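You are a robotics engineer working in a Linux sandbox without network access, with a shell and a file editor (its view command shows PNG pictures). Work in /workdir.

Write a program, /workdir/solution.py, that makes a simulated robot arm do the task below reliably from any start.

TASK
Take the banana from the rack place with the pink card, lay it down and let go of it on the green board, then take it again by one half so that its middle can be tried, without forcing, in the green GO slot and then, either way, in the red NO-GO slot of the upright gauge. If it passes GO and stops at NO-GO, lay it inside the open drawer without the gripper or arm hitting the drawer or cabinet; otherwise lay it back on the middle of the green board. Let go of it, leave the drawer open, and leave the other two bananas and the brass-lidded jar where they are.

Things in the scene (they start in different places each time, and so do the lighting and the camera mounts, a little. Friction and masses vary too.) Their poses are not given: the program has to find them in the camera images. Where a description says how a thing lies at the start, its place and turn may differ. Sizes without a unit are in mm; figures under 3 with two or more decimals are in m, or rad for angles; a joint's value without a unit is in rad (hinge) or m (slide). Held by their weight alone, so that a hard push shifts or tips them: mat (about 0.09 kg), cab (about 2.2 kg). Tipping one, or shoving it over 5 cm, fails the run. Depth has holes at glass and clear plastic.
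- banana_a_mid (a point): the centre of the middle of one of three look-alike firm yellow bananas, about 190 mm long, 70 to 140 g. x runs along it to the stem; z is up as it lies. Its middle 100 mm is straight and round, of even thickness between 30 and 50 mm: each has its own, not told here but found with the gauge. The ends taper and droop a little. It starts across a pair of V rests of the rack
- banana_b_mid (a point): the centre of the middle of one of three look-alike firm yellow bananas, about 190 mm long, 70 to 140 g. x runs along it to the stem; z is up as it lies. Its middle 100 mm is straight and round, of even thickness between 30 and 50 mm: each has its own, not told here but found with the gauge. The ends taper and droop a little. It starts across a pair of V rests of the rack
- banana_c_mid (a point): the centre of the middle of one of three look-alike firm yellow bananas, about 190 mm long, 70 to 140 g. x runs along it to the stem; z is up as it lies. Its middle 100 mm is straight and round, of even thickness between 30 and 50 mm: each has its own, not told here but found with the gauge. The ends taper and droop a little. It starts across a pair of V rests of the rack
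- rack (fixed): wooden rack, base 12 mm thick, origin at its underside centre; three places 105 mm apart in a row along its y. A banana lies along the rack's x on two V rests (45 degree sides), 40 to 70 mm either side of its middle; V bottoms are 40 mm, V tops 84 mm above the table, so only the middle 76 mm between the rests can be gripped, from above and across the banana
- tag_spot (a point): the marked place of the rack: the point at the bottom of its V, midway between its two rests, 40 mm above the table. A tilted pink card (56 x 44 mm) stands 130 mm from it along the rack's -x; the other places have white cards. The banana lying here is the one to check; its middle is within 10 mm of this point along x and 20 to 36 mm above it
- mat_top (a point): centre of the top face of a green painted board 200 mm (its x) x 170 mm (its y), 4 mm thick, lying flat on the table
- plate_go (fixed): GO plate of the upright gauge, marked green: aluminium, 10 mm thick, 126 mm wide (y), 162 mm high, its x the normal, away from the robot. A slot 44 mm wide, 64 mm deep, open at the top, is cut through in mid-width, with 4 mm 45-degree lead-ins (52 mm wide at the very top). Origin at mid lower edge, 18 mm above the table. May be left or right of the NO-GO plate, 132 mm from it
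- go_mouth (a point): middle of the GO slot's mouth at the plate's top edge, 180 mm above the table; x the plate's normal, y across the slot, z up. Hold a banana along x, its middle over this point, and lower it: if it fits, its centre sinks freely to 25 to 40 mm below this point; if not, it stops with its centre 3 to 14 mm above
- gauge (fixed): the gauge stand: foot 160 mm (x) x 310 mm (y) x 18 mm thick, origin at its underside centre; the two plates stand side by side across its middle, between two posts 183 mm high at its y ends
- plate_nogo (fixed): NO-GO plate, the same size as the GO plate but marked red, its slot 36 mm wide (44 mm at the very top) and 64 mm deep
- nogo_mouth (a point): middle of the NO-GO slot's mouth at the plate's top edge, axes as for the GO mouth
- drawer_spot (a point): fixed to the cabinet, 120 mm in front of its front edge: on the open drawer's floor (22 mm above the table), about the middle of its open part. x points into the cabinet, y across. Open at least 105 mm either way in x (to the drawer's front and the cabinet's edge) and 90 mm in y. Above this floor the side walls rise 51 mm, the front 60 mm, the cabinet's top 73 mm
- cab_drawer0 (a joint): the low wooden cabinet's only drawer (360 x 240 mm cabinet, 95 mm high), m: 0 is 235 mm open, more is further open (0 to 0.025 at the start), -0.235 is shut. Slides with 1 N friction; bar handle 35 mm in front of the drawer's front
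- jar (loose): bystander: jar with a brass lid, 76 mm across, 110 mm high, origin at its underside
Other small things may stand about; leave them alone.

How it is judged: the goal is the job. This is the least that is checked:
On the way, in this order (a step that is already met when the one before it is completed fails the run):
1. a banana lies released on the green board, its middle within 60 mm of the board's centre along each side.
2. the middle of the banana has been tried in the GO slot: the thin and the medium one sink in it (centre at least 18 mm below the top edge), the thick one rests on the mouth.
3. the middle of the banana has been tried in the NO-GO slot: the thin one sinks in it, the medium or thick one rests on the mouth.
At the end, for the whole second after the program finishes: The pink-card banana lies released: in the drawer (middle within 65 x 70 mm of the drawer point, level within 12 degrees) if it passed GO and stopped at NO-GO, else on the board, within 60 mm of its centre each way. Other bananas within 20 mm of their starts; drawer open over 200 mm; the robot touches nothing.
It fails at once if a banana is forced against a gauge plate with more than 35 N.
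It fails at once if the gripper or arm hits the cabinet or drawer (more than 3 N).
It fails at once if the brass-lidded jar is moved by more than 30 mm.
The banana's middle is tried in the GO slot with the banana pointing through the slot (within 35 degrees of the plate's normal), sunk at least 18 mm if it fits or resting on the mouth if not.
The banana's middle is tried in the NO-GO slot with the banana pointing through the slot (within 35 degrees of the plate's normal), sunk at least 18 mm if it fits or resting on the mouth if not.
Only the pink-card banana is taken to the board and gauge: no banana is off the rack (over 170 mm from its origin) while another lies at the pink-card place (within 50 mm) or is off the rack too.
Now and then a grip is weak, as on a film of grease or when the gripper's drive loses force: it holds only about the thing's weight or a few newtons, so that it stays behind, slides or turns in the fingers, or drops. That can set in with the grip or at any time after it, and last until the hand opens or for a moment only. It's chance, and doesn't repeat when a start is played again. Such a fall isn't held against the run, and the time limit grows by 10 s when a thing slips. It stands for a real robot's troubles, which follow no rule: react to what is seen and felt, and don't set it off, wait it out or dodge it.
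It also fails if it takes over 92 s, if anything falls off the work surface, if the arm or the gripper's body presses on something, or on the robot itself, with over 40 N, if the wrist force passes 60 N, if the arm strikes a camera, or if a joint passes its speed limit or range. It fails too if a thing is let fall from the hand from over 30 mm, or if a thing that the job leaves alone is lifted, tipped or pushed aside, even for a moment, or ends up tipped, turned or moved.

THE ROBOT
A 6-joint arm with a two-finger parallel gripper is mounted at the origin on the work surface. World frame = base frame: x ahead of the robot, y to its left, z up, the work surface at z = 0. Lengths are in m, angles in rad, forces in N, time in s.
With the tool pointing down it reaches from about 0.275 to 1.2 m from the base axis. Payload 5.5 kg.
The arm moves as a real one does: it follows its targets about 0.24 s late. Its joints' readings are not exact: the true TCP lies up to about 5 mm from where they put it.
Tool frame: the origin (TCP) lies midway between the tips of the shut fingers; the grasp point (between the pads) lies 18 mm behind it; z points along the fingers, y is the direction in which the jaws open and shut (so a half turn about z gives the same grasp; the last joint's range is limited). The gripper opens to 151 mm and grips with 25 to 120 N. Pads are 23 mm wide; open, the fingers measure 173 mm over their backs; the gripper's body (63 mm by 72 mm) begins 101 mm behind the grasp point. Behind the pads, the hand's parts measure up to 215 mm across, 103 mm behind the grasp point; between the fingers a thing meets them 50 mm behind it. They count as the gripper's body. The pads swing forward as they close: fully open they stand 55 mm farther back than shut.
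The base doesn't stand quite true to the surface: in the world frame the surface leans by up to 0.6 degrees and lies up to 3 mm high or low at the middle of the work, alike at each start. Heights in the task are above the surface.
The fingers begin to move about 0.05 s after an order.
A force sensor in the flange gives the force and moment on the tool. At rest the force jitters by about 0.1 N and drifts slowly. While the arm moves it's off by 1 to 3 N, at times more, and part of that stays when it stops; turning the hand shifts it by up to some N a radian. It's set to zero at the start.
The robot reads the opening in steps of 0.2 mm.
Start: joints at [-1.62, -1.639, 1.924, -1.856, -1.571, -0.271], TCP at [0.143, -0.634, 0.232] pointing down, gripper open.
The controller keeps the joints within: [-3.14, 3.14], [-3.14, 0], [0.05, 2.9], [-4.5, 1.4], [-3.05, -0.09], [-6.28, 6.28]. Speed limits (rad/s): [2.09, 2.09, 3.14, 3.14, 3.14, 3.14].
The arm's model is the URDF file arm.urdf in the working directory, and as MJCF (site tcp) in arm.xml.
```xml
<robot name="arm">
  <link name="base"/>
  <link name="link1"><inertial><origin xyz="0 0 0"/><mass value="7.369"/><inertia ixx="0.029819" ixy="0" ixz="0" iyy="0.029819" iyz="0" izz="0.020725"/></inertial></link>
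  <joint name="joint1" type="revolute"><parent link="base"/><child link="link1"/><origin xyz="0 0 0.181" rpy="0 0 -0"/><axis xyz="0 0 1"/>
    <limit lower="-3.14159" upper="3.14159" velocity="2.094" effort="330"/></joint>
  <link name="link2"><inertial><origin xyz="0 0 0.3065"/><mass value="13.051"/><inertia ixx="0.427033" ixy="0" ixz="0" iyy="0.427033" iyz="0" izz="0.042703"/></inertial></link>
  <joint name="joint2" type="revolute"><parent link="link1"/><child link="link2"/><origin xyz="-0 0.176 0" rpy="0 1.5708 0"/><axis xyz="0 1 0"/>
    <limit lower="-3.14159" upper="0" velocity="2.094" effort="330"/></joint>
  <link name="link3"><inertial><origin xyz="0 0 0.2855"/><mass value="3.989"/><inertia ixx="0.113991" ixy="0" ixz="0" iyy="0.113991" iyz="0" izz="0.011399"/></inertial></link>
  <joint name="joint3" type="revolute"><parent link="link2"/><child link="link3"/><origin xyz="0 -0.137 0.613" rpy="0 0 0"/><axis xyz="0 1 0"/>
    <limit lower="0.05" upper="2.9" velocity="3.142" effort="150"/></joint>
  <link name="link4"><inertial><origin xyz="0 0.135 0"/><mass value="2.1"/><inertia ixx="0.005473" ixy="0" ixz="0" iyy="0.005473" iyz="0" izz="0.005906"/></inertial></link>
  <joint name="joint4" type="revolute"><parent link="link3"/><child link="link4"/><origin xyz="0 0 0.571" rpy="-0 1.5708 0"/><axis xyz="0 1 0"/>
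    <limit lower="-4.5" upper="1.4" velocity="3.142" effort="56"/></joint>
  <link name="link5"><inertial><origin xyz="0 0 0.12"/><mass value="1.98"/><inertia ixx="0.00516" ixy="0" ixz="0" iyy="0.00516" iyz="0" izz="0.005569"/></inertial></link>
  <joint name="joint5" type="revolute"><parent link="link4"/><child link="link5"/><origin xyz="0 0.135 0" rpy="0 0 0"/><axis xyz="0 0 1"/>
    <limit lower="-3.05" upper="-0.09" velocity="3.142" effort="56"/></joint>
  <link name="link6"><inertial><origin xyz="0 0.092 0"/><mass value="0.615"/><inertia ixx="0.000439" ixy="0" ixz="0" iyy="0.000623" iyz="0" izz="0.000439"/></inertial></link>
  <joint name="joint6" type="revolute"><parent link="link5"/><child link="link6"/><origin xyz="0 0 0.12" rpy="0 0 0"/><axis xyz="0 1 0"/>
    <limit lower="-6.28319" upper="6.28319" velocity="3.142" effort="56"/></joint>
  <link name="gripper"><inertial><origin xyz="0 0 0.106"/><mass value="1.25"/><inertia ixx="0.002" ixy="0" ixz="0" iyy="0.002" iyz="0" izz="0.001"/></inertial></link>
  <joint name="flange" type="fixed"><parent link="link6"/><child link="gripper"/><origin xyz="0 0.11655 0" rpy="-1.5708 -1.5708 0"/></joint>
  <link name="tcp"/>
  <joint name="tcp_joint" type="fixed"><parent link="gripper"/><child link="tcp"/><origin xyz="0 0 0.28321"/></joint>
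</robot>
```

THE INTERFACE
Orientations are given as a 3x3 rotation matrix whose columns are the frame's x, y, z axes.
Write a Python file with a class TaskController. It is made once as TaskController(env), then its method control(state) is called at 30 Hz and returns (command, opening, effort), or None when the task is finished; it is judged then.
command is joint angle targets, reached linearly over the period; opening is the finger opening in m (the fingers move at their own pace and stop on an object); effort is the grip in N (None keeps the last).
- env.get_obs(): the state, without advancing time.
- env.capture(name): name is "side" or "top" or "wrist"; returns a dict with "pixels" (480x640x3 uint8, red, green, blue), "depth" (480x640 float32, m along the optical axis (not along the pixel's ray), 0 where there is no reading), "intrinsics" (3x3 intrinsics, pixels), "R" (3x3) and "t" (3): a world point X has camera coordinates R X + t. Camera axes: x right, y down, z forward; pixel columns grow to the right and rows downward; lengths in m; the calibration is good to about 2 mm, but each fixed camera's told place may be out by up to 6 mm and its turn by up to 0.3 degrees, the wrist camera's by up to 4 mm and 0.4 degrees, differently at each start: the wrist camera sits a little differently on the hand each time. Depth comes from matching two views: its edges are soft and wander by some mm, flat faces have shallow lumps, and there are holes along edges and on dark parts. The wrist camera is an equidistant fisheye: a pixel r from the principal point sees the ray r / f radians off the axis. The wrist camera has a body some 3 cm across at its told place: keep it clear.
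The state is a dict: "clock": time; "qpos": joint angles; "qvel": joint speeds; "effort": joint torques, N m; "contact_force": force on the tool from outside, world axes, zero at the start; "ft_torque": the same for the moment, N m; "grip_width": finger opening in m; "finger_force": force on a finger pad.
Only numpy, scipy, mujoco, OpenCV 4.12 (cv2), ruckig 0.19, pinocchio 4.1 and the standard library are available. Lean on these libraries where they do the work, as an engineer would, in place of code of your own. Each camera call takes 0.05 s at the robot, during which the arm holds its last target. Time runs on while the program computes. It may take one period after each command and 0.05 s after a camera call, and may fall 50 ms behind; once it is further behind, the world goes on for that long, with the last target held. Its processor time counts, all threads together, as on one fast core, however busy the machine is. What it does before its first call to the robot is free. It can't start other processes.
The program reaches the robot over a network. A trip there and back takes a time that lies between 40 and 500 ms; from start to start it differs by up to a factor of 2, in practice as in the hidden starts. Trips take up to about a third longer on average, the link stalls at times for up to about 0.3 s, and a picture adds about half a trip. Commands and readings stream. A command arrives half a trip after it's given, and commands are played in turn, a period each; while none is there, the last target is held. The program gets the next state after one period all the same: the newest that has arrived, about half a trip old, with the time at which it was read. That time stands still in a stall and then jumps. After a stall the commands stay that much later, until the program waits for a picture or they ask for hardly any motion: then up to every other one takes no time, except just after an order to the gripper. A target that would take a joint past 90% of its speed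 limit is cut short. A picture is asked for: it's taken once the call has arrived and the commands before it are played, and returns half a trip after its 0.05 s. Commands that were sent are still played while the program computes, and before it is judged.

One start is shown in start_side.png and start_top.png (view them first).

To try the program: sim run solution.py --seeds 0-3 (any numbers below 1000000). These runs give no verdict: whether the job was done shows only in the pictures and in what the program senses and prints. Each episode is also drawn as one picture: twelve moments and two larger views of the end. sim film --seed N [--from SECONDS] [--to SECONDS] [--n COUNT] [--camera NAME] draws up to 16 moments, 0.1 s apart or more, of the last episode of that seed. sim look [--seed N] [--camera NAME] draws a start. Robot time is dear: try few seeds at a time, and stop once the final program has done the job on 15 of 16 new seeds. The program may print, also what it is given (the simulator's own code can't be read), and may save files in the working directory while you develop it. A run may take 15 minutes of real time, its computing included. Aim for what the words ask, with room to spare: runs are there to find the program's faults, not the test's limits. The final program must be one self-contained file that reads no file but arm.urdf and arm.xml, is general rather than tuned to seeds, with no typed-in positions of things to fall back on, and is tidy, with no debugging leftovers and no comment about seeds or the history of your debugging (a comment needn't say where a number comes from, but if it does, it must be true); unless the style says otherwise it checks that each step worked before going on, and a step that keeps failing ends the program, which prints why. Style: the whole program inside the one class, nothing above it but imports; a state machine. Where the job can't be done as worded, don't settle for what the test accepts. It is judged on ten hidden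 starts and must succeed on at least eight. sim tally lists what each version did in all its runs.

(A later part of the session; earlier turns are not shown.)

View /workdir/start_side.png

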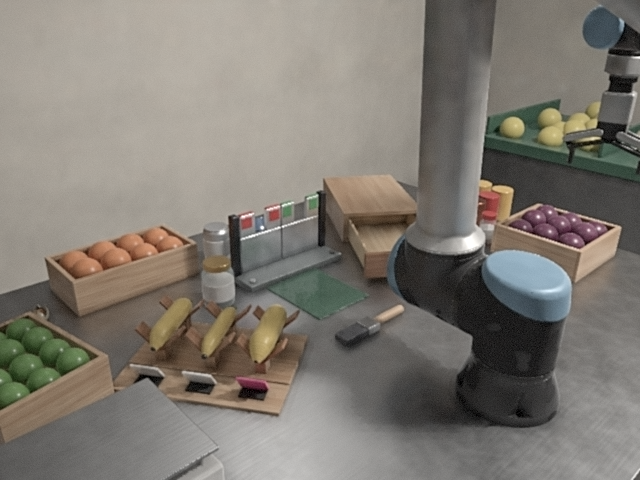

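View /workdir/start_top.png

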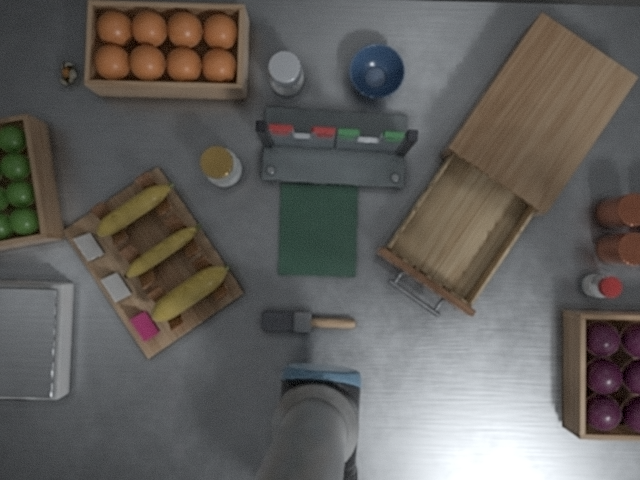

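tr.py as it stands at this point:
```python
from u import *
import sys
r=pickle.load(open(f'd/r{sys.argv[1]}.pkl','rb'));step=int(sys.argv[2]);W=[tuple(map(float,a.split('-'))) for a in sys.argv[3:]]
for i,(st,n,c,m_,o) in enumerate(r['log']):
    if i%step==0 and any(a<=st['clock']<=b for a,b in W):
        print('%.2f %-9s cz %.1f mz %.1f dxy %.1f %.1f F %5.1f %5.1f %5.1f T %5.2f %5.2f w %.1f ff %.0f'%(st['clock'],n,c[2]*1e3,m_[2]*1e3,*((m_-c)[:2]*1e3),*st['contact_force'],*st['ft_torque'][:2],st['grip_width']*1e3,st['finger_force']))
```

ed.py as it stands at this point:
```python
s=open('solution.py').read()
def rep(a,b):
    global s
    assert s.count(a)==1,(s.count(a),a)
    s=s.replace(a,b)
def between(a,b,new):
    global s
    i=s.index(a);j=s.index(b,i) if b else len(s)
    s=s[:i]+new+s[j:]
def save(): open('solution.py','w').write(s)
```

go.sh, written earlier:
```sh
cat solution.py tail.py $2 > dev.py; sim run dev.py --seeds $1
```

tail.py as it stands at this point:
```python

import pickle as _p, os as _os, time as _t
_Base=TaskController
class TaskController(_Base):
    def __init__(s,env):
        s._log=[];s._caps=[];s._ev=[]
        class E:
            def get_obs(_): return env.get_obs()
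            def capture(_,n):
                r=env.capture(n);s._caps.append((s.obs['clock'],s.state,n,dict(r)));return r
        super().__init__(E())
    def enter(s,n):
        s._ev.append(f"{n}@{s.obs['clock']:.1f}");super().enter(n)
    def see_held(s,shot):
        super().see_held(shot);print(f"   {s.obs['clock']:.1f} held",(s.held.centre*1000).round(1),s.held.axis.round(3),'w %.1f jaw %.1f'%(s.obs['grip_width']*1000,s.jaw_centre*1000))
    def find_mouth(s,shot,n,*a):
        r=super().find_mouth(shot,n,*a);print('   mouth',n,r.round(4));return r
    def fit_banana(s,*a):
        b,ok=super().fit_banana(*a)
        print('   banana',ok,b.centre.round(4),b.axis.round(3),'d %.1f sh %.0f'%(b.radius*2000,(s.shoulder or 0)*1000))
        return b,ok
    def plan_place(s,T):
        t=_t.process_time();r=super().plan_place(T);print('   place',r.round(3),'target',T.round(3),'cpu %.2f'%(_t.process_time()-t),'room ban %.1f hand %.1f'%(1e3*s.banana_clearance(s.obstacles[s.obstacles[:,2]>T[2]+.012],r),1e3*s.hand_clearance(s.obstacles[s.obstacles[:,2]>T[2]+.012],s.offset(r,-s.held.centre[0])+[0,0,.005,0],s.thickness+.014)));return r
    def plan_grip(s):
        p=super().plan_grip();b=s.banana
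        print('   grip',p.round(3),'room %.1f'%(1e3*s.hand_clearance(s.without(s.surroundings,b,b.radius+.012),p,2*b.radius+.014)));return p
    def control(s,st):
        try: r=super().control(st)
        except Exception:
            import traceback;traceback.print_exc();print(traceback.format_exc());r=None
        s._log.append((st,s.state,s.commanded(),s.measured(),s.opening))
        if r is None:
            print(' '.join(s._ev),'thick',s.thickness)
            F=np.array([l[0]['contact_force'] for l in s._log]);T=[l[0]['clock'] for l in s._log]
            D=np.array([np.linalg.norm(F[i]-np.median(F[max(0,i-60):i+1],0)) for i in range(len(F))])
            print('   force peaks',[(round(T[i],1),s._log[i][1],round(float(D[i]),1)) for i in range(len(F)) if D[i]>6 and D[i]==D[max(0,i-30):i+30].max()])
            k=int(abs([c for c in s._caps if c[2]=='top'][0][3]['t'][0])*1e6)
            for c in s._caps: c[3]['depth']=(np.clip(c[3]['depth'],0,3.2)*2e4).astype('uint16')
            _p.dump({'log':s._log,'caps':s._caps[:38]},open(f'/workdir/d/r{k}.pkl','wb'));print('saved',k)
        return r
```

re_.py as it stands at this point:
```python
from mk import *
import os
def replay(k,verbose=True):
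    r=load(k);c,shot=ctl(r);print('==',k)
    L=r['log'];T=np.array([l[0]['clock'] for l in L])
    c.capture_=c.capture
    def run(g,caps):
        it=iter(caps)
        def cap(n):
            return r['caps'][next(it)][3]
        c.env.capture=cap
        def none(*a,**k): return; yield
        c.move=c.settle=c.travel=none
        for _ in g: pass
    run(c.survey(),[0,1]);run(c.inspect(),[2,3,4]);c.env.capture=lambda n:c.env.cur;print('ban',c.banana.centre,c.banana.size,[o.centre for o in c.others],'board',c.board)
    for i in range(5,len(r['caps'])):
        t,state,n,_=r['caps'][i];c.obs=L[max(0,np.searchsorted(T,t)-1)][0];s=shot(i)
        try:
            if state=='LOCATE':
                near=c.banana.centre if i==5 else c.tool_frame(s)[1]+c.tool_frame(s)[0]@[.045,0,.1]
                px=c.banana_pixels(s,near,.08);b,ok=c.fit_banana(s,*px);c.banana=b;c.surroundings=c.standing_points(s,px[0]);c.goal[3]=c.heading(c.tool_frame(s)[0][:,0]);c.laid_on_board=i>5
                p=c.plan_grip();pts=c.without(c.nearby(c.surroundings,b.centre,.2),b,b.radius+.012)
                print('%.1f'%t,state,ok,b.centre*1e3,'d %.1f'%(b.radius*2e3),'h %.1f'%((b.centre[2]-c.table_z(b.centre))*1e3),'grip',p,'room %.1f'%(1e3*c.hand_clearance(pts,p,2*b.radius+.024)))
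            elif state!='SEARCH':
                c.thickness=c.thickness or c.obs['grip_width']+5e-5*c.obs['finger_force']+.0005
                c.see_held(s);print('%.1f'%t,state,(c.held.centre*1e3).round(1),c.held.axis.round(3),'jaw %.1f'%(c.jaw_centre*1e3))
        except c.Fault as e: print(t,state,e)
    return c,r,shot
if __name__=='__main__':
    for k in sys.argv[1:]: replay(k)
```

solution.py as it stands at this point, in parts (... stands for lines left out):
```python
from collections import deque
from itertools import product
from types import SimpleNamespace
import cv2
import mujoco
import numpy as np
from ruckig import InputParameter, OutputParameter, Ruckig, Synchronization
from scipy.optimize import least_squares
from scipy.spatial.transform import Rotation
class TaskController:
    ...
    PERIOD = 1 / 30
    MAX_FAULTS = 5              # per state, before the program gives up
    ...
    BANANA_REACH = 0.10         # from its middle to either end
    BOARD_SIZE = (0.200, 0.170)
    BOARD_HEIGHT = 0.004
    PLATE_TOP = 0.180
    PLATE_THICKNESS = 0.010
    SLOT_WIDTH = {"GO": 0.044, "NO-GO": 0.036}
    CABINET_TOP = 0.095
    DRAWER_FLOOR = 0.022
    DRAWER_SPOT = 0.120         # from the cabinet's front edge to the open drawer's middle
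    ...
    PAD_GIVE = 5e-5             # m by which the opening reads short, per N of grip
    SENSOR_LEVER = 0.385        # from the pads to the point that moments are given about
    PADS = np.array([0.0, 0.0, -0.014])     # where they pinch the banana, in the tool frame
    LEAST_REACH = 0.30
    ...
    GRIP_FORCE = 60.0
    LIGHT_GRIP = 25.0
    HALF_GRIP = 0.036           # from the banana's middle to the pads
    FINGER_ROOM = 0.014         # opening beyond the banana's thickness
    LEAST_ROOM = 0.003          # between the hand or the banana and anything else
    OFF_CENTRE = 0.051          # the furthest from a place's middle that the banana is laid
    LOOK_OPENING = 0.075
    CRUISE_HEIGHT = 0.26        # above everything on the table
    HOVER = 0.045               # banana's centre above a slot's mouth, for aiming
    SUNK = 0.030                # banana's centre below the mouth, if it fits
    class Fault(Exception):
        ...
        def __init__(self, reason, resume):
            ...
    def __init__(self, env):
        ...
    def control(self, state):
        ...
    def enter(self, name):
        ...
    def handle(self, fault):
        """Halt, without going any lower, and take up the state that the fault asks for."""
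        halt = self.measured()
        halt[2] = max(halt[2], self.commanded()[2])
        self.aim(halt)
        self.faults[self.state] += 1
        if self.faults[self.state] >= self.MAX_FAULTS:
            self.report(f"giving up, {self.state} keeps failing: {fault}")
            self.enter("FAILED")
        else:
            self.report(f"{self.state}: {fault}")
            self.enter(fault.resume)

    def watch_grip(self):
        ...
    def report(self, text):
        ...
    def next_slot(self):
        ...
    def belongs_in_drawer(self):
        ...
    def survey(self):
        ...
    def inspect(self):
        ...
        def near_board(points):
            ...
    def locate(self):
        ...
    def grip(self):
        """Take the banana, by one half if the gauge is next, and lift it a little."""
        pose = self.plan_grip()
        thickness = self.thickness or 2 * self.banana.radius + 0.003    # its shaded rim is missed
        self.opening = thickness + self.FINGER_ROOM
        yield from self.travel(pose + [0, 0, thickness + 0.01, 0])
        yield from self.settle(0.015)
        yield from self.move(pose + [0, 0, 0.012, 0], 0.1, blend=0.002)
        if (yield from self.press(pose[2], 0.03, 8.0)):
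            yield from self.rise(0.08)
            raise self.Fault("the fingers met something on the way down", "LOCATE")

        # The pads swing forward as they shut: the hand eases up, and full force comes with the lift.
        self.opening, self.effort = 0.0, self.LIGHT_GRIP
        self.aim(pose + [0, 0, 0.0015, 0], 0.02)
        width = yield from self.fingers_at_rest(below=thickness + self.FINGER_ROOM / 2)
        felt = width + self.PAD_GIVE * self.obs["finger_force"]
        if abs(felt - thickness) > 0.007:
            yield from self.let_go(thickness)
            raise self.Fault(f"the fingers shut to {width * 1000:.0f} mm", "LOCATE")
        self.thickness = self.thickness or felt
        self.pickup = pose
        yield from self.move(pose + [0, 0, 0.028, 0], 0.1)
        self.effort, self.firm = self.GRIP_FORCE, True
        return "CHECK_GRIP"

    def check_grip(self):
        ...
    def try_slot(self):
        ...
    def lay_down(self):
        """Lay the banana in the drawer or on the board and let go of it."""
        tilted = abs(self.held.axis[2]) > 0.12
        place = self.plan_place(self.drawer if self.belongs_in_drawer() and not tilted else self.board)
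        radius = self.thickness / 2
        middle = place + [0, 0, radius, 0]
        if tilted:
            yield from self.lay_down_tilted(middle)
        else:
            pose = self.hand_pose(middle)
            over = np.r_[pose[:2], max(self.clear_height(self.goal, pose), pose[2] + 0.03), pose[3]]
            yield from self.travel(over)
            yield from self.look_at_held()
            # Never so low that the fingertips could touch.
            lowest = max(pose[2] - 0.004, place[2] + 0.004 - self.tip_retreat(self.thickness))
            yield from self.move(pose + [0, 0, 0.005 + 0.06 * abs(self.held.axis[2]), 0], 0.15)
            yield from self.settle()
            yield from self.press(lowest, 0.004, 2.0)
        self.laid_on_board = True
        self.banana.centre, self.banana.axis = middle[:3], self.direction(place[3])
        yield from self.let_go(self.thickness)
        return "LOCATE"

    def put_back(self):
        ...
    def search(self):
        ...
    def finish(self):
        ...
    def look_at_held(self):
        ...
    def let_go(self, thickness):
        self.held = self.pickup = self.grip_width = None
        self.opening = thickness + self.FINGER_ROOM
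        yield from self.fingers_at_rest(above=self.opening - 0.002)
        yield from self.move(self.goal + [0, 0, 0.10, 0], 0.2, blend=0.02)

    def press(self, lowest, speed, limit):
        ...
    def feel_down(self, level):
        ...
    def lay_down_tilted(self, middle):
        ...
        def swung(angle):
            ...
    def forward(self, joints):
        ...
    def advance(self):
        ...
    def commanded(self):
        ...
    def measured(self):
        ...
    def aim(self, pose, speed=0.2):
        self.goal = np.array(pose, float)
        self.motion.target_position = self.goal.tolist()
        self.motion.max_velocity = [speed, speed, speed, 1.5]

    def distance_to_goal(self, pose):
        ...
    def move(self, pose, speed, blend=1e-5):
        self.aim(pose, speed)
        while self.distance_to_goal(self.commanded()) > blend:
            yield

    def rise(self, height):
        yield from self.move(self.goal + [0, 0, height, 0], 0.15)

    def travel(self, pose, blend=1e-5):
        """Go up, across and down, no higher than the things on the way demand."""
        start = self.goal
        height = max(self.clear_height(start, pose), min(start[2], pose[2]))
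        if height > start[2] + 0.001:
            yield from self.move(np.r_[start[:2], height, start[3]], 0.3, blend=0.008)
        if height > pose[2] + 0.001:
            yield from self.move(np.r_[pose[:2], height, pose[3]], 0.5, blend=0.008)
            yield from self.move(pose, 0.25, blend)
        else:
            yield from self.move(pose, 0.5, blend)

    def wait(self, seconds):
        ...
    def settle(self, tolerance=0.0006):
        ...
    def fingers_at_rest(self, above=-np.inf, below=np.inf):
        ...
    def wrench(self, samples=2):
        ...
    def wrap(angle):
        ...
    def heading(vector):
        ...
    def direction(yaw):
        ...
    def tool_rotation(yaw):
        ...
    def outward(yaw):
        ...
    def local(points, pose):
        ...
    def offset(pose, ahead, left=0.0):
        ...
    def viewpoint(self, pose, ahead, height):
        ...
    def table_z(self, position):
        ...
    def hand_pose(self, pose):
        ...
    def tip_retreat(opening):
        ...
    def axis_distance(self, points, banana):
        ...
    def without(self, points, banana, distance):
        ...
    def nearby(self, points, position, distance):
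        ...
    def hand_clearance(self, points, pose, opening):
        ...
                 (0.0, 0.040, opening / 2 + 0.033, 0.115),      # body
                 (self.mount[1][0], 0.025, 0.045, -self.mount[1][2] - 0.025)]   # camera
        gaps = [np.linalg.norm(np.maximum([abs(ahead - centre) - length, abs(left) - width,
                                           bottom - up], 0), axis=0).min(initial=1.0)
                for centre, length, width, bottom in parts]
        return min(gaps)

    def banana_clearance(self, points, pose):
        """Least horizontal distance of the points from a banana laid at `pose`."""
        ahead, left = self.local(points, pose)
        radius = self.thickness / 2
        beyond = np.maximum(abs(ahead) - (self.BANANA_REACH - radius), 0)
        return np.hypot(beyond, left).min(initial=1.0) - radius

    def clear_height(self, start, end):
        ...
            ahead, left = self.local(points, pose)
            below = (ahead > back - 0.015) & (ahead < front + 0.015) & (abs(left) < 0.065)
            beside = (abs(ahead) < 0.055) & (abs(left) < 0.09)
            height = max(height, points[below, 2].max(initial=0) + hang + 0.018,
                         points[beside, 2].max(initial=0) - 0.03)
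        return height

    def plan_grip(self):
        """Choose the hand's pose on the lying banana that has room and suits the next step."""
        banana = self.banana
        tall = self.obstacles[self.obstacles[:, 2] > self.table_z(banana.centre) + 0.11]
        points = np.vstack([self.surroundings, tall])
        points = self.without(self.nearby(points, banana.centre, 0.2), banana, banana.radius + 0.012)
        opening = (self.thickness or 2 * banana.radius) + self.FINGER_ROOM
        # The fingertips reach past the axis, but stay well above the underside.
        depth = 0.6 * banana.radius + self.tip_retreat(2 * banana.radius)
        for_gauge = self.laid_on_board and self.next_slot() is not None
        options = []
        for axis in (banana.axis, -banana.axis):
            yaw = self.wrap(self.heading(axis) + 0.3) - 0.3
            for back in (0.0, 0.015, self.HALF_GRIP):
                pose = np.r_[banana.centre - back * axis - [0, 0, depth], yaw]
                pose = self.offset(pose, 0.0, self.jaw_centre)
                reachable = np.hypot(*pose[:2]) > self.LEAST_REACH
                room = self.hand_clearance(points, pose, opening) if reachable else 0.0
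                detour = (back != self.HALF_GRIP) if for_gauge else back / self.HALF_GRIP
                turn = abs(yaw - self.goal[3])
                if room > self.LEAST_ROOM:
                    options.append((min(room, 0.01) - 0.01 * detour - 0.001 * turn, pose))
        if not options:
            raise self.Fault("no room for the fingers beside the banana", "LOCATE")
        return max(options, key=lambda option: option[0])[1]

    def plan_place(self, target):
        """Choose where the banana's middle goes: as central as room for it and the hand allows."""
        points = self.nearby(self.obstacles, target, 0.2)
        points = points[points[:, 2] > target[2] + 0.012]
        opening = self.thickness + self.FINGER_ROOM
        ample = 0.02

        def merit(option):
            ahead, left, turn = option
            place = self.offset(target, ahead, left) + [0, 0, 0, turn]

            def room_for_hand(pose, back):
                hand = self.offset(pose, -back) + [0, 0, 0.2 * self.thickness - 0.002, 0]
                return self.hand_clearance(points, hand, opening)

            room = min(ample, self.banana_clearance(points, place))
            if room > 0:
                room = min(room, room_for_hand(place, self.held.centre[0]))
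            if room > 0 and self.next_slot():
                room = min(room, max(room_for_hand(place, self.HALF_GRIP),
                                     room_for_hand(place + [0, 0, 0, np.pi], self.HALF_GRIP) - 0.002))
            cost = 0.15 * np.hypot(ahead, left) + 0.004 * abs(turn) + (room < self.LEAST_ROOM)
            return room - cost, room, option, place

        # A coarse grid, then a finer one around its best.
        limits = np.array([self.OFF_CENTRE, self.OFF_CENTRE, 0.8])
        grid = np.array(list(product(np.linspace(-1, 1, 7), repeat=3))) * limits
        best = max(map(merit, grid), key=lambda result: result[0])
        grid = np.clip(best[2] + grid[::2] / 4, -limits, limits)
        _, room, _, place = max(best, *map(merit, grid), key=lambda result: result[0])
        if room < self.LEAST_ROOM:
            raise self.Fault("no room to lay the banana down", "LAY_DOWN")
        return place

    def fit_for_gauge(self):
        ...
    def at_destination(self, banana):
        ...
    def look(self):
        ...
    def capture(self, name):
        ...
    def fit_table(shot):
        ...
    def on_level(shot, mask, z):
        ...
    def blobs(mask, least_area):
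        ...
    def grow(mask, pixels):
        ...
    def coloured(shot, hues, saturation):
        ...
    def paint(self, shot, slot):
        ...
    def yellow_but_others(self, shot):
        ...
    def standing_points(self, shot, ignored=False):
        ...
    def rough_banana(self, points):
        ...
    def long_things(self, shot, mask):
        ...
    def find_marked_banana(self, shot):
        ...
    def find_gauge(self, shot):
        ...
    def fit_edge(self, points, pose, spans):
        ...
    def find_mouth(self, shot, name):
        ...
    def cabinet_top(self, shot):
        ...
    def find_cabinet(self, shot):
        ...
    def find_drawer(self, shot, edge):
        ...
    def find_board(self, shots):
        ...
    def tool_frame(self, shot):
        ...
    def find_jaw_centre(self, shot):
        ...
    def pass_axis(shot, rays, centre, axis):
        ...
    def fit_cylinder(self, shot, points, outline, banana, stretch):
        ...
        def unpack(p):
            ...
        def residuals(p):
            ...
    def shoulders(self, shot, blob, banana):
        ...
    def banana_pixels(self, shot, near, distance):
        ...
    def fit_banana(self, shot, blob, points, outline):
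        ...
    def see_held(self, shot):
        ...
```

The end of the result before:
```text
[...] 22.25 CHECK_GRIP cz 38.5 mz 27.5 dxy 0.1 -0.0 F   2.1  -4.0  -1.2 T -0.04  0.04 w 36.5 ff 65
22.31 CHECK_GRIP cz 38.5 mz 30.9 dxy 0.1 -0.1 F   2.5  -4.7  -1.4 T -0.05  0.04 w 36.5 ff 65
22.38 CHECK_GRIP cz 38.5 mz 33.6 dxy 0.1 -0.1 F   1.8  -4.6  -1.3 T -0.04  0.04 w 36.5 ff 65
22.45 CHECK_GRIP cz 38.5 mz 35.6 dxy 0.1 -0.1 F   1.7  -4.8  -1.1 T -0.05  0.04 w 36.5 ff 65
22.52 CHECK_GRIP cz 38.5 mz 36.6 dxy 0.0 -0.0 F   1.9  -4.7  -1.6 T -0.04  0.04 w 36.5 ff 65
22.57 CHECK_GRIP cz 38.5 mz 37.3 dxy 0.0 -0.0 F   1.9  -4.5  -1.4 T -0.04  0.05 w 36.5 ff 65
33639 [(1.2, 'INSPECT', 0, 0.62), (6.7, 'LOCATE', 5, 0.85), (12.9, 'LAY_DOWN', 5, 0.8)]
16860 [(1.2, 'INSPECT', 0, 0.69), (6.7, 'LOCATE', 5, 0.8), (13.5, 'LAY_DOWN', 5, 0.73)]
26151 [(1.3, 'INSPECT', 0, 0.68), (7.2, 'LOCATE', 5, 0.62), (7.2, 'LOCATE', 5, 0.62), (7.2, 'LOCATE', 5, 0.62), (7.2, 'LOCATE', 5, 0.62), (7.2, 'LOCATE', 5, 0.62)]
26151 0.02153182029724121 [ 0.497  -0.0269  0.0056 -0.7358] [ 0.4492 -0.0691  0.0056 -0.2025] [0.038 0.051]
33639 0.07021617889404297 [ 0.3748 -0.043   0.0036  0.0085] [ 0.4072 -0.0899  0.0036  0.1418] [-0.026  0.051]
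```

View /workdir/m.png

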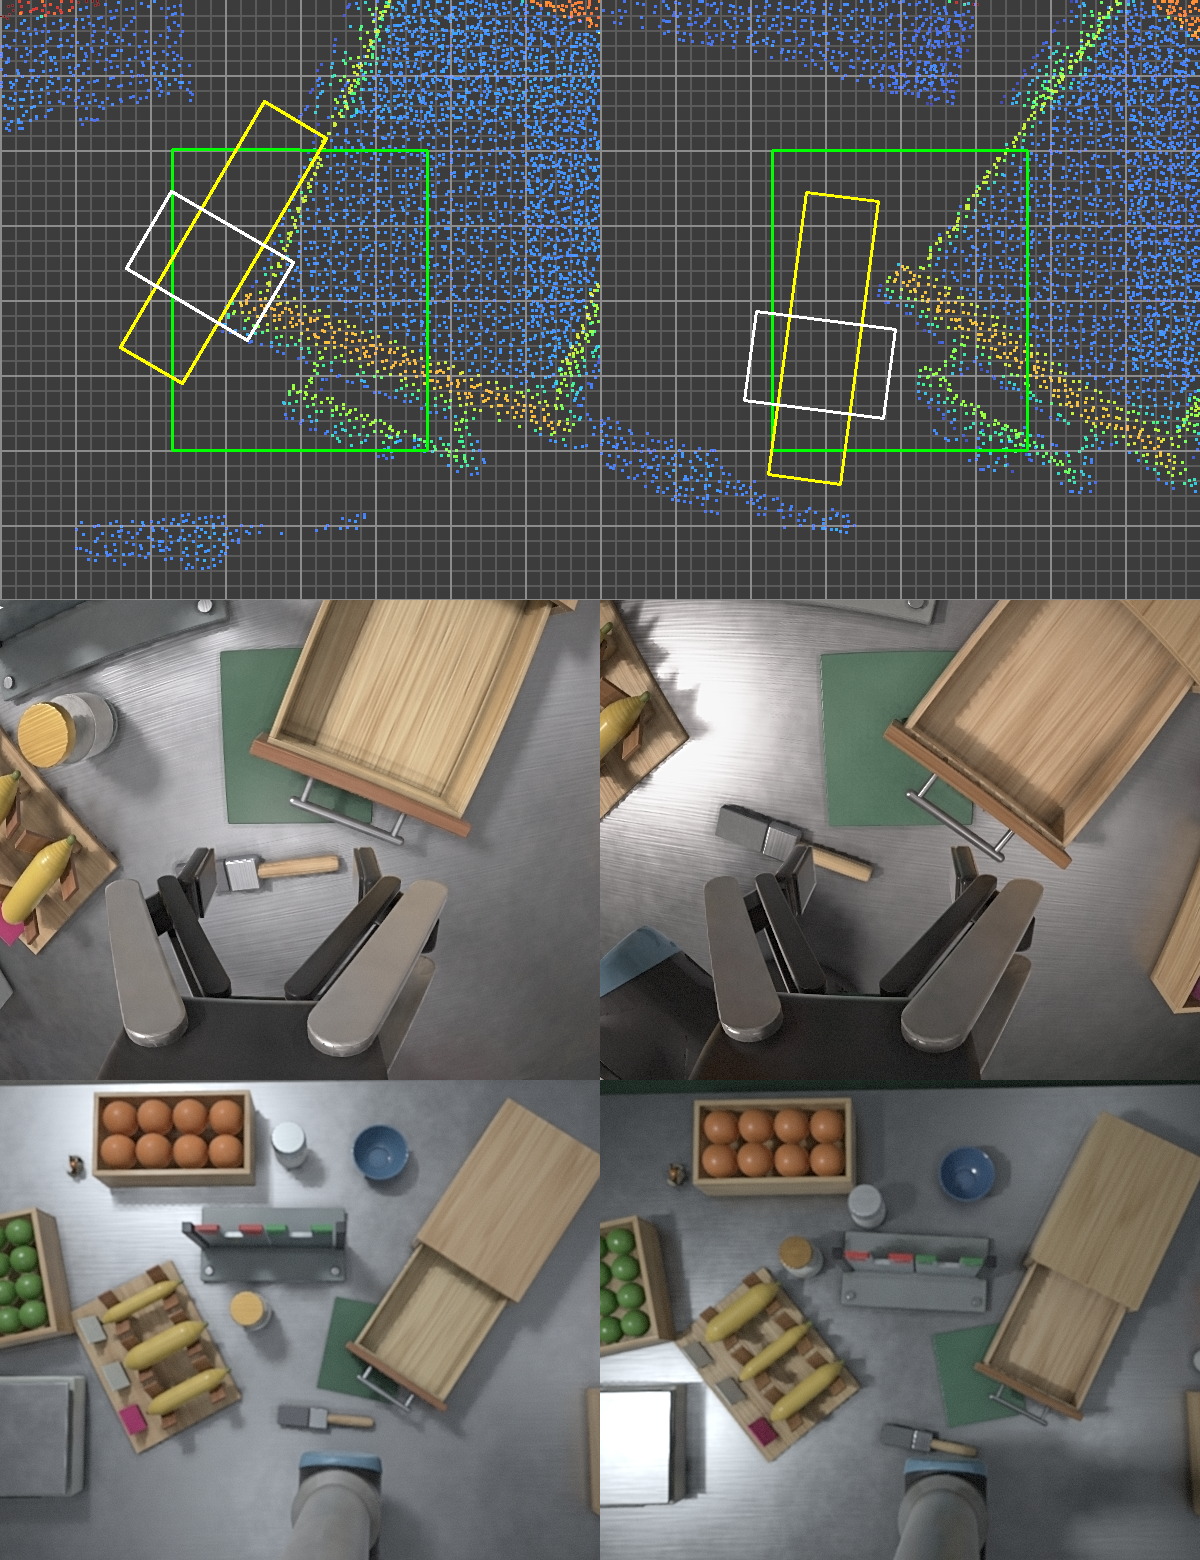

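```bash
cd /workdir; python tr.py 16860 2 10.5-11.5 23.3-24.2;echo; python tr.py 26151 2 11.5-12.5; python tr.py 33639 8 12-18
```

```text
10.53 GRIP      cz 54.3 mz 53.0 dxy -0.0 -0.0 F  -0.4  -0.1  -0.1 T -0.03  0.02 w 43.7 ff 0
10.59 GRIP      cz 54.3 mz 53.1 dxy -0.0 -0.0 F  -0.7  -0.2   0.1 T -0.03  0.02 w 33.2 ff 0
10.67 GRIP      cz 54.3 mz 53.5 dxy 0.2 0.1 F   0.2   0.3  -0.3 T  0.11 -0.36 w 30.2 ff 26
10.73 GRIP      cz 54.3 mz 53.7 dxy 0.1 0.0 F   0.0  -0.2  -0.6 T -0.00 -0.06 w 30.2 ff 26
10.79 GRIP      cz 54.9 mz 53.9 dxy -0.0 -0.0 F  -0.6   0.1  -1.2 T -0.04  0.04 w 30.2 ff 26
10.86 GRIP      cz 58.8 mz 54.0 dxy -0.1 -0.0 F  -1.0  -0.1  -0.9 T -0.04  0.05 w 30.2 ff 26
10.93 GRIP      cz 65.2 mz 54.1 dxy -0.1 -0.0 F  -0.7   0.1  -1.1 T -0.03  0.03 w 30.2 ff 26
10.99 GRIP      cz 71.9 mz 54.4 dxy -0.1 -0.0 F  -0.6  -0.2  -1.8 T -0.02  0.05 w 30.2 ff 26
11.06 GRIP      cz 77.9 mz 55.4 dxy -0.2 -0.1 F  -0.7  -0.3  -1.9 T -0.04  0.06 w 30.2 ff 26
11.12 GRIP      cz 80.6 mz 57.5 dxy -0.2 -0.1 F  -1.4  -0.0  -2.3 T -0.04  0.07 w 30.2 ff 26
11.18 CHECK_GRIP cz 80.8 mz 61.2 dxy -0.2 -0.1 F  -0.8  -0.1  -2.0 T -0.04  0.06 w 30.2 ff 26
11.27 CHECK_GRIP cz 80.8 mz 67.0 dxy -0.1 -0.0 F  -0.6  -0.2  -1.0 T -0.04  0.05 w 30.2 ff 26
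11.32 CHECK_GRIP cz 80.8 mz 71.0 dxy 0.1 0.0 F  -0.3   0.0  -0.7 T -0.03  0.04 w 27.6 ff 65
11.39 CHECK_GRIP cz 80.8 mz 74.5 dxy 0.1 0.0 F  -0.9  -0.2  -0.7 T -0.04  0.05 w 27.6 ff 65
11.47 CHECK_GRIP cz 80.8 mz 77.1 dxy 0.1 0.0 F  -0.8  -0.4  -0.4 T -0.04  0.03 w 27.6 ff 65
23.32 GRIP      cz 14.1 mz 12.8 dxy -0.0 0.0 F  -1.0  -2.5   0.3 T  0.05  0.01 w 35.2 ff 0
23.38 GRIP      cz 14.1 mz 13.2 dxy 0.2 -0.1 F  -0.5  -2.6   1.7 T  0.10 -0.03 w 30.2 ff 25
23.46 GRIP      cz 14.1 mz 13.4 dxy 0.0 -0.0 F  -1.0  -2.4  -0.2 T  0.04  0.03 w 30.2 ff 25
23.52 GRIP      cz 14.2 mz 13.5 dxy -0.0 0.0 F  -1.1  -2.4  -0.3 T  0.03  0.04 w 30.2 ff 25
23.58 GRIP      cz 16.1 mz 13.7 dxy -0.1 0.0 F  -0.9  -2.6  -0.4 T  0.04  0.05 w 30.2 ff 25
23.66 GRIP      cz 21.7 mz 13.9 dxy -0.1 0.0 F  -1.2  -2.3  -0.3 T  0.03  0.04 w 30.2 ff 25
23.72 GRIP      cz 28.3 mz 14.0 dxy -0.1 0.0 F  -1.0  -2.5  -0.3 T  0.04  0.05 w 30.2 ff 25
23.79 GRIP      cz 34.9 mz 14.7 dxy -0.2 0.1 F  -1.0  -2.9  -1.0 T  0.03  0.05 w 30.2 ff 25
23.84 GRIP      cz 39.6 mz 16.0 dxy -0.2 0.1 F  -1.5  -2.2  -1.2 T  0.02  0.04 w 30.2 ff 25
23.91 GRIP      cz 40.6 mz 19.0 dxy -0.2 0.1 F  -0.9  -2.1  -2.2 T  0.01  0.05 w 30.2 ff 25
23.98 CHECK_GRIP cz 40.6 mz 23.8 dxy -0.1 0.1 F  -1.4  -2.2  -1.9 T  0.00  0.05 w 30.2 ff 25
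24.04 CHECK_GRIP cz 40.6 mz 28.0 dxy 0.0 -0.0 F  -0.9  -2.8  -0.3 T -0.01  0.00 w 28.2 ff 51
24.12 CHECK_GRIP cz 40.6 mz 33.0 dxy 0.2 -0.1 F  -1.8  -2.1  -1.3 T -0.01  0.03 w 27.6 ff 65
24.19 CHECK_GRIP cz 40.6 mz 35.8 dxy 0.2 -0.1 F  -1.4  -2.2  -0.6 T -0.01  0.03 w 27.6 ff 65

11.54 GRIP      cz 59.2 mz 57.8 dxy -0.0 -0.0 F   0.8  -0.4   0.4 T -0.04 -0.00 w 50.2 ff 0
11.60 GRIP      cz 59.2 mz 57.9 dxy -0.1 -0.1 F -19.2 -10.4  17.6 T -4.29  8.03 w 41.2 ff 11
11.68 GRIP      cz 59.2 mz 57.9 dxy -0.9 -0.4 F -11.8  -7.6  10.4 T -2.71  4.60 w 38.8 ff 24
11.73 GRIP      cz 59.2 mz 58.0 dxy -0.9 -0.4 F  -7.4  -6.2   3.6 T -2.15  3.16 w 38.5 ff 25
11.81 GRIP      cz 59.8 mz 58.3 dxy -0.8 -0.4 F  -4.4  -4.4   2.1 T -1.33  2.08 w 38.5 ff 25
11.87 GRIP      cz 63.7 mz 58.5 dxy -0.7 -0.3 F  -4.0  -3.4   1.3 T -0.96  1.63 w 38.5 ff 25
11.93 GRIP      cz 70.1 mz 58.7 dxy -0.5 -0.2 F  -3.2  -2.4   0.7 T -0.69  1.25 w 38.5 ff 25
12.00 GRIP      cz 76.8 mz 58.9 dxy -0.4 -0.2 F  -1.9  -2.1  -0.3 T -0.42  0.73 w 38.5 ff 25
12.07 GRIP      cz 82.8 mz 59.4 dxy -0.3 -0.1 F  -0.4  -1.3  -1.3 T -0.05  0.00 w 38.5 ff 25
12.14 GRIP      cz 85.5 mz 61.4 dxy -0.2 -0.1 F   0.5  -0.5  -1.5 T -0.05  0.05 w 38.5 ff 25
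12.21 CHECK_GRIP cz 85.7 mz 64.6 dxy -0.2 -0.1 F   0.2  -0.9  -1.6 T -0.04  0.05 w 38.5 ff 25
12.27 CHECK_GRIP cz 85.7 mz 68.3 dxy -0.2 -0.1 F   0.2  -0.6  -2.1 T -0.03  0.06 w 38.5 ff 25
12.33 CHECK_GRIP cz 85.7 mz 73.1 dxy -0.0 -0.0 F   0.1  -1.2  -1.0 T -0.03 -0.00 w 36.5 ff 57
12.41 CHECK_GRIP cz 85.7 mz 77.7 dxy 0.1 0.0 F  -0.1  -1.2  -0.9 T -0.04  0.03 w 36.3 ff 66
12.47 CHECK_GRIP cz 85.7 mz 80.3 dxy 0.1 0.0 F  -0.5  -0.7  -0.8 T -0.04  0.06 w 36.3 ff 66
12.22 LAY_DOWN  cz 111.1 mz 91.4 dxy 1.0 15.3 F   0.1  -0.6  -2.3 T -0.02  0.03 w 39.0 ff 19
12.49 LAY_DOWN  cz 111.1 mz 107.5 dxy 2.6 103.5 F  -1.3   1.5  -1.1 T  0.37  0.05 w 39.0 ff 19
12.76 LAY_DOWN  cz 111.1 mz 111.3 dxy 5.0 145.3 F   0.1  -1.8  -1.8 T  0.10  0.04 w 39.0 ff 19
13.03 LAY_DOWN  cz 111.1 mz 111.6 dxy 7.0 111.9 F   0.8  -2.9  -1.1 T -0.13  0.01 w 39.0 ff 19
13.28 LAY_DOWN  cz 111.1 mz 111.2 dxy 4.1 30.4 F   2.2  -5.7  -2.3 T -0.45  0.02 w 39.0 ff 19
13.55 LAY_DOWN  cz 111.1 mz 111.1 dxy 0.7 4.5 F   2.6  -4.1  -1.3 T -0.14  0.02 w 39.0 ff 19
14.01 LAY_DOWN  cz 109.1 mz 111.1 dxy -0.0 0.2 F   1.7  -4.0  -1.4 T -0.05  0.01 w 39.0 ff 19
14.28 LAY_DOWN  cz 72.9 mz 108.9 dxy 0.1 -0.1 F   2.7  -5.0   0.2 T -0.06  0.01 w 39.0 ff 19
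14.53 LAY_DOWN  cz 32.9 mz 84.4 dxy 0.4 -0.3 F   1.6  -4.0   0.3 T -0.06  0.01 w 39.0 ff 19
14.81 LAY_DOWN  cz 15.9 mz 45.6 dxy 0.5 -0.4 F   2.3  -5.9  -1.5 T -0.07  0.00 w 39.0 ff 19
15.07 LAY_DOWN  cz 15.9 mz 21.1 dxy -0.0 0.0 F   2.1  -4.3  -1.3 T -0.06  0.00 w 39.0 ff 19
15.32 LAY_DOWN  cz 15.9 mz 16.6 dxy -0.1 0.1 F   1.7  -4.6  -1.1 T -0.06  0.01 w 39.0 ff 19
15.60 LAY_DOWN  cz 15.0 mz 15.9 dxy -0.1 0.0 F   2.0  -4.4  -1.2 T -0.06  0.01 w 39.0 ff 19
15.88 LAY_DOWN  cz 14.0 mz 15.2 dxy -0.1 0.0 F   2.2  -4.9  -0.8 T -0.06  0.02 w 39.0 ff 19
16.14 LAY_DOWN  cz 12.9 mz 14.2 dxy -0.1 0.0 F   2.2  -4.7  -0.7 T -0.07  0.00 w 39.0 ff 19
16.40 LAY_DOWN  cz 11.8 mz 13.2 dxy -0.1 0.0 F   1.9  -4.8  -0.1 T -0.07  0.01 w 39.0 ff 19
16.68 LAY_DOWN  cz 11.3 mz 12.2 dxy 0.1 -0.0 F   1.9  -3.9   2.5 T  0.16  0.11 w 39.0 ff 19
16.93 LAY_DOWN  cz 12.4 mz 11.6 dxy -0.0 0.0 F   1.8  -4.6   0.5 T -0.08  0.00 w 53.8 ff 0
17.21 LAY_DOWN  cz 26.9 mz 12.2 dxy 0.0 -0.0 F   1.8  -4.7   0.2 T -0.08  0.01 w 53.8 ff 0
17.48 LAY_DOWN  cz 79.9 mz 22.2 dxy -0.2 0.1 F   1.7  -3.9  -1.7 T -0.04  0.01 w 53.8 ff 0
17.73 LOCATE    cz 114.3 mz 62.3 dxy 14.9 -0.9 F   1.9  -4.7  -0.2 T -0.07 -0.00 w 53.8 ff 0
18.00 LOCATE    cz 123.5 mz 102.8 dxy 36.0 -1.5 F   3.1  -4.7  -0.2 T -0.03 -0.15 w 53.8 ff 0
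```

```bash
cd /workdir; python - <<'E'
from ed import *
rep("[speed, speed, speed, 1.5]","[speed, speed, speed, 1.0]")
s_=open('solution.py').read()
rep('''        yield from self.move(pose + [0, 0, 0.028, 0], 0.1)
        self.effort, self.firm = self.GRIP_FORCE, True
''','''        self.aim(pose + [0, 0, 0.028, 0], 0.1)
        yield from self.wait(0.1)
        self.effort, self.firm = self.GRIP_FORCE, True
        yield from self.move(self.goal, 0.1)
''')
rep('''            yield from self.move(np.r_[pose[:2], height, pose[3]], 0.5, blend=0.008)
            yield from self.move(pose, 0.25, blend)
        else:
            yield from self.move(pose, 0.5, blend)''','''            yield from self.move(np.r_[pose[:2], height, pose[3]], 0.4)
            yield from self.settle(0.015)
            yield from self.move(pose, 0.25)
        else:
            yield from self.move(pose, 0.4)''')
rep("def travel(self, pose, blend=1e-5):","def travel(self, pose):")
rep('''        pose = self.plan_grip()
        thickness = self.thickness or 2 * self.banana.radius + 0.003    # its shaded rim is missed
''','''        thickness = self.thickness or 2 * self.banana.radius + 0.003    # its shaded rim is missed
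        if not self.laid_on_board:
            self.plan_place(self.board, thickness, 0.0)     # leave it be if the board has no room
        pose = self.plan_grip(thickness)
''')
rep("def plan_grip(self):","def plan_grip(self, thickness):")
rep("opening = (self.thickness or 2 * banana.radius) + self.FINGER_ROOM","opening = thickness + self.FINGER_ROOM")
rep("depth = 0.6 * banana.radius + self.tip_retreat(2 * banana.radius)","depth = 0.3 * thickness + self.tip_retreat(thickness)")
rep("def plan_place(self, target):","def plan_place(self, target, thickness, held_back):")
rep('''        opening = self.thickness + self.FINGER_ROOM
        ample = 0.02''','''        opening = thickness + self.FINGER_ROOM
        ample = 0.02''')
rep("[0, 0, 0.2 * self.thickness - 0.002, 0]","[0, 0, 0.2 * thickness - 0.002, 0]")
rep("self.banana_clearance(points, place))","self.banana_clearance(points, place, thickness / 2))")
rep("room_for_hand(place, self.held.centre[0])","room_for_hand(place, held_back)")
rep('''    def banana_clearance(self, points, pose):''','''    def banana_clearance(self, points, pose, radius):''')
rep('''        radius = self.thickness / 2
        beyond =''','''        beyond =''')
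rep('''raise self.Fault("no room to lay the banana down", "LAY_DOWN")''','''raise self.Fault("no spot leaves room for the banana and the fingers", "FAILED")''')
rep('''        place = self.plan_place(self.drawer if self.belongs_in_drawer() and not tilted else self.board)
''','''        target = self.drawer if self.belongs_in_drawer() and not tilted else self.board
        place = self.plan_place(target, self.thickness, (self.held.centre - self.PADS) @ self.held.axis)
''')
rep('''        if self.faults[self.state] >= self.MAX_FAULTS:
            self.report(f"giving up, {self.state} keeps failing: {fault}")''','''        if self.faults[self.state] >= self.MAX_FAULTS or fault.resume == "FAILED":
            self.report(f"giving up in {self.state}: {fault}")''')
save()
t=open('tail.py').read()
t=t.replace("def plan_place(s,T):","def plan_place(s,T,th,hb):").replace("super().plan_place(T)","super().plan_place(T,th,hb)").replace("+.012],r),","+.012],r,th/2),").replace("-s.held.centre[0])","-hb)").replace("s.thickness+.014","th+.014").replace("def plan_grip(s):","def plan_grip(s,th):").replace("super().plan_grip()","super().plan_grip(th)")
open('tail.py','w').write(t)
t=open('re_.py').read().replace("c.plan_grip()","c.plan_grip(2*b.radius)");open('re_.py','w').write(t)
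E
cat > inj.py <<'E'

_B2=TaskController
class TaskController(_B2):
    def control(s,st):
        r=super().control(st)
        if r is None: return r
        S=s.__dict__.setdefault('_inj',{})
        if 't0' not in S and s.state==STATE and len(s.passes)==NP and s.laid_on_board==LAID: S['t0']=st['clock']
        if 't0' in S and not S.get('over') and st['clock']>S['t0']+DELAY:
            if r[1]>0 or st['clock']>S['t0']+DELAY+DUR: S['over']=True;print('   inject over',st['clock'])
            else:
                if 'on' not in S: S['on']=1;print('   inject on',st['clock'])
                return r[0],s.thickness+GAP,r[2]
        return r
E
mk(){ (echo "STATE,NP,LAID,DELAY,DUR,GAP=$2"; cat inj.py) > inj_$1.py; }
mk a "'TRY_SLOT',0,True,0.6,99,-0.00015"; mk b "'LAY_DOWN',0,False,0.9,0.5,0.004"
sh go.sh 13 inj_a.py;  sh go.sh 3 inj_b.py
```

```text
seed 13: ran (67.38 s, 0.5 s of it while the program computed)
  peaks (forces smoothed over 0.04 s; joint_speed as a share of its limit): {'wrist_N': 15.29, 'joint_speed': 0.56}
  printed:
       mouth GO [0.6892 0.0482 0.1805 0.023 ]
       mouth NO-GO [0.6868 0.1793 0.1807 0.0108]
       banana True [0.4742 0.3323 0.0718] [-0.519  0.855 -0.   ] d 37.6 sh 70
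       place [0.425 0.017 0.008 0.122] target [0.425 0.017 0.008 0.122] cpu 0.13 room ban 22.7 hand 38.9
       grip [ 0.477  0.334  0.057 -1.025] room 22.3
       12.4 held [ -0.2   2.3 -13.1] [1.    0.009 0.005] w 36.3 jaw 3.0
       place [0.425 0.017 0.008 0.122] target [0.425 0.017 0.008 0.122] cpu 0.12 room ban 22.7 hand 39.3
       15.3 held [ -0.1   2.4 -13.9] [1.    0.009 0.016] w 36.3 jaw 3.0
       banana True [0.4262 0.0173 0.0283] [-0.99  -0.142  0.001] d 38.3 sh 70
       grip [0.39  0.015 0.014 0.142] room 55.7
       25.3 held [ 36.    2.9 -13.6] [1.    0.013 0.009] w 36.3 jaw 3.0
       inject on 25.9583
    [ 26.2 s] TRY_SLOT: the grip has lost its force
       27.2 held [ 36.1   2.9 -13.9] [1.    0.017 0.026] w 39.6 jaw 3.0
       place [0.425 0.017 0.008 0.122] target [0.425 0.017 0.008 0.122] cpu 0.12 room ban 22.7 hand 53.9
       28.8 held [ 36.    2.9 -13.8] [1.    0.013 0.021] w 39.6 jaw 3.0
       inject over 31.8583
       banana True [0.4253 0.0168 0.0285] [-0.99  -0.138  0.002] d 37.7 sh 70
       grip [0.389 0.015 0.014 0.138] room 54.6
       37.7 held [ 35.9   2.9 -13.3] [1.    0.014 0.006] w 36.3 jaw 3.0
       39.4 held [ 36.    2.7 -13.5] [1.    0.015 0.005] w 36.3 jaw 3.0
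       41.3 held [ 36.    2.6 -13.6] [1.    0.02  0.005] w 36.3 jaw 3.0
       mouth GO [0.6889 0.048  0.1806 0.0218]
       49.6 held [ 36.    2.9 -13.5] [1.    0.009 0.004] w 36.3 jaw 3.0
    [ 50.9 s] GO: sinks, centre -29 mm from the top edge
       52.3 held [ 36.    2.6 -13.8] [1.    0.022 0.007] w 36.3 jaw 3.0
       mouth NO-GO [0.6872 0.1797 0.1807 0.0261]
       57.4 held [ 36.    2.6 -14. ] [ 1.     0.023 -0.004] w 36.3 jaw 3.0
    [ 58.2 s] NO-GO: rests on the mouth, centre +5 mm from the top edge
       place [ 0.528 -0.247  0.024  0.084] target [ 0.528 -0.247  0.024 -0.449] cpu 0.05 room ban 21.3 hand 25.4
       60.3 held [ 36.    2.6 -13.5] [1.    0.017 0.009] w 36.3 jaw 3.0
       banana True [ 0.528  -0.247   0.0456] [-0.995 -0.095 -0.002] d 37.1 sh 70
    [ 66.0 s] done: the banana lies in the drawer
    SURVEY@0.0 INSPECT@0.0 LOCATE@5.8 GRIP@8.2 CHECK_GRIP@11.8 LAY_DOWN@12.4 LOCATE@19.9 GRIP@21.0 CHECK_GRIP@24.8 TRY_SLOT@25.3 CHECK_GRIP@26.2 LAY_DOWN@27.2 LOCATE@32.8 GRIP@33.7 CHECK_GRIP@37.1 TRY_SLOT@37.7 TRY_SLOT@50.9 LAY_DOWN@58.2 LOCATE@64.8 FINISH@65.8 DONE@66.0 thick 0.03980120036292076
       force peaks [(19.1, 'LAY_DOWN', 16.3), (24.2, 'GRIP', 6.4), (32.0, 'LAY_DOWN', 10.2), (57.7, 'TRY_SLOT', 7.1), (64.0, 'LAY_DOWN', 10.0)]
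    saved 17805
seed 13 drawn, picture: /workdir/pics/film_20_13.png
1 run
seed 3: ran (59.08 s, 0.57 s of it while the program computed)
  peaks (forces smoothed over 0.04 s; joint_speed as a share of its limit): {'wrist_N': 8.96, 'joint_speed': 0.58}
  printed:
       mouth GO [ 0.6783 -0.0501  0.1809 -0.0261]
       mouth NO-GO [ 0.6816  0.0817  0.182  -0.0251]
       banana True [0.4432 0.3307 0.0788] [-0.504  0.863  0.001] d 45.6 sh 70
       place [ 0.483  0.025  0.009 -0.286] target [ 0.483  0.025  0.009 -0.22 ] cpu 0.12 room ban 19.9 hand 74.7
       grip [ 0.443  0.331  0.06  -1.042] room 27.3
       11.6 held [  2.2   0.4 -16.4] [1.    0.001 0.009] w 44.8 jaw 0.3
       place [ 0.483  0.025  0.009 -0.286] target [ 0.483  0.025  0.009 -0.22 ] cpu 0.11 room ban 19.9 hand 76.5
       inject on 12.525
    [ 12.7 s] LAY_DOWN: the grip has lost its force
       inject over 13.0667
    [ 14.7 s] CHECK_GRIP: no banana to be seen in the hand
       banana True [0.4629 0.2966 0.0788] [-0.404  0.907 -0.117] d 45.6 sh 70
       place [ 0.483  0.025  0.009 -0.286] target [ 0.483  0.025  0.009 -0.22 ] cpu 0.11 room ban 19.9 hand 74.7
       grip [ 0.449  0.329  0.057 -1.152] room 15.9
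       21.7 held [ 39.6   0.5 -20.8] [ 0.994  0.002 -0.111] w 44.8 jaw 0.3
       place [ 0.483  0.025  0.009 -0.286] target [ 0.483  0.025  0.009 -0.22 ] cpu 0.11 room ban 19.9 hand 102.6
       24.2 held [ 41.6   0.2 -21.5] [ 0.994  0.002 -0.113] w 44.8 jaw 0.3
       banana True [0.4787 0.0031 0.0334] [-0.957  0.289  0.017] d 44.1 sh 70
       grip [ 0.444  0.014  0.016 -0.293] room 100.6
       33.6 held [ 38.2   0.2 -16.1] [1.    0.007 0.015] w 44.8 jaw 0.3
       35.2 held [ 38.1   0.4 -15.7] [1.    0.012 0.016] w 44.8 jaw 0.3
       36.8 held [ 36.1   0.5 -15.7] [1.    0.006 0.021] w 44.8 jaw 0.3
       mouth GO [ 0.6789 -0.0496  0.1815 -0.0083]
       43.1 held [ 36.1   0.5 -15.9] [1.    0.007 0.009] w 44.8 jaw 0.3
    [ 44.0 s] GO: rests on the mouth, centre +6 mm from the top edge
       45.3 held [ 38.1   0.4 -15.9] [1.    0.011 0.017] w 44.8 jaw 0.3
       mouth NO-GO [ 6.837e-01  8.160e-02  1.815e-01 -5.000e-04]
       49.5 held [ 38.1   0.4 -16.3] [1.    0.007 0.009] w 44.8 jaw 0.3
    [ 50.3 s] NO-GO: rests on the mouth, centre +13 mm from the top edge
       place [ 0.483  0.025  0.009 -0.286] target [ 0.483  0.025  0.009 -0.22 ] cpu 0.04 room ban 19.9 hand 104.6
       51.7 held [ 38.1   0.5 -15.6] [1.    0.012 0.015] w 44.8 jaw 0.3
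       banana True [0.4805 0.0262 0.0335] [-0.957  0.29   0.01 ] d 44.4 sh 70
    [ 57.7 s] done: the banana lies on the board
    SURVEY@0.0 INSPECT@0.0 LOCATE@5.4 GRIP@7.4 CHECK_GRIP@11.1 LAY_DOWN@11.6 CHECK_GRIP@12.7 SEARCH@14.7 LOCATE@16.3 GRIP@17.6 CHECK_GRIP@21.2 LAY_DOWN@21.7 LOCATE@28.7 GRIP@29.5 CHECK_GRIP@33.0 TRY_SLOT@33.6 TRY_SLOT@44.0 LAY_DOWN@50.3 LOCATE@56.6 FINISH@57.5 DONE@57.7 thick 0.04788711159658432
       force peaks [(10.5, 'GRIP', 8.1), (27.9, 'LAY_DOWN', 10.3), (48.3, 'TRY_SLOT', 6.2), (50.0, 'TRY_SLOT', 6.4), (55.8, 'LAY_DOWN', 11.7)]
    saved 13655
seed 3 drawn, picture: /workdir/pics/film_21_3.png
1 run
```

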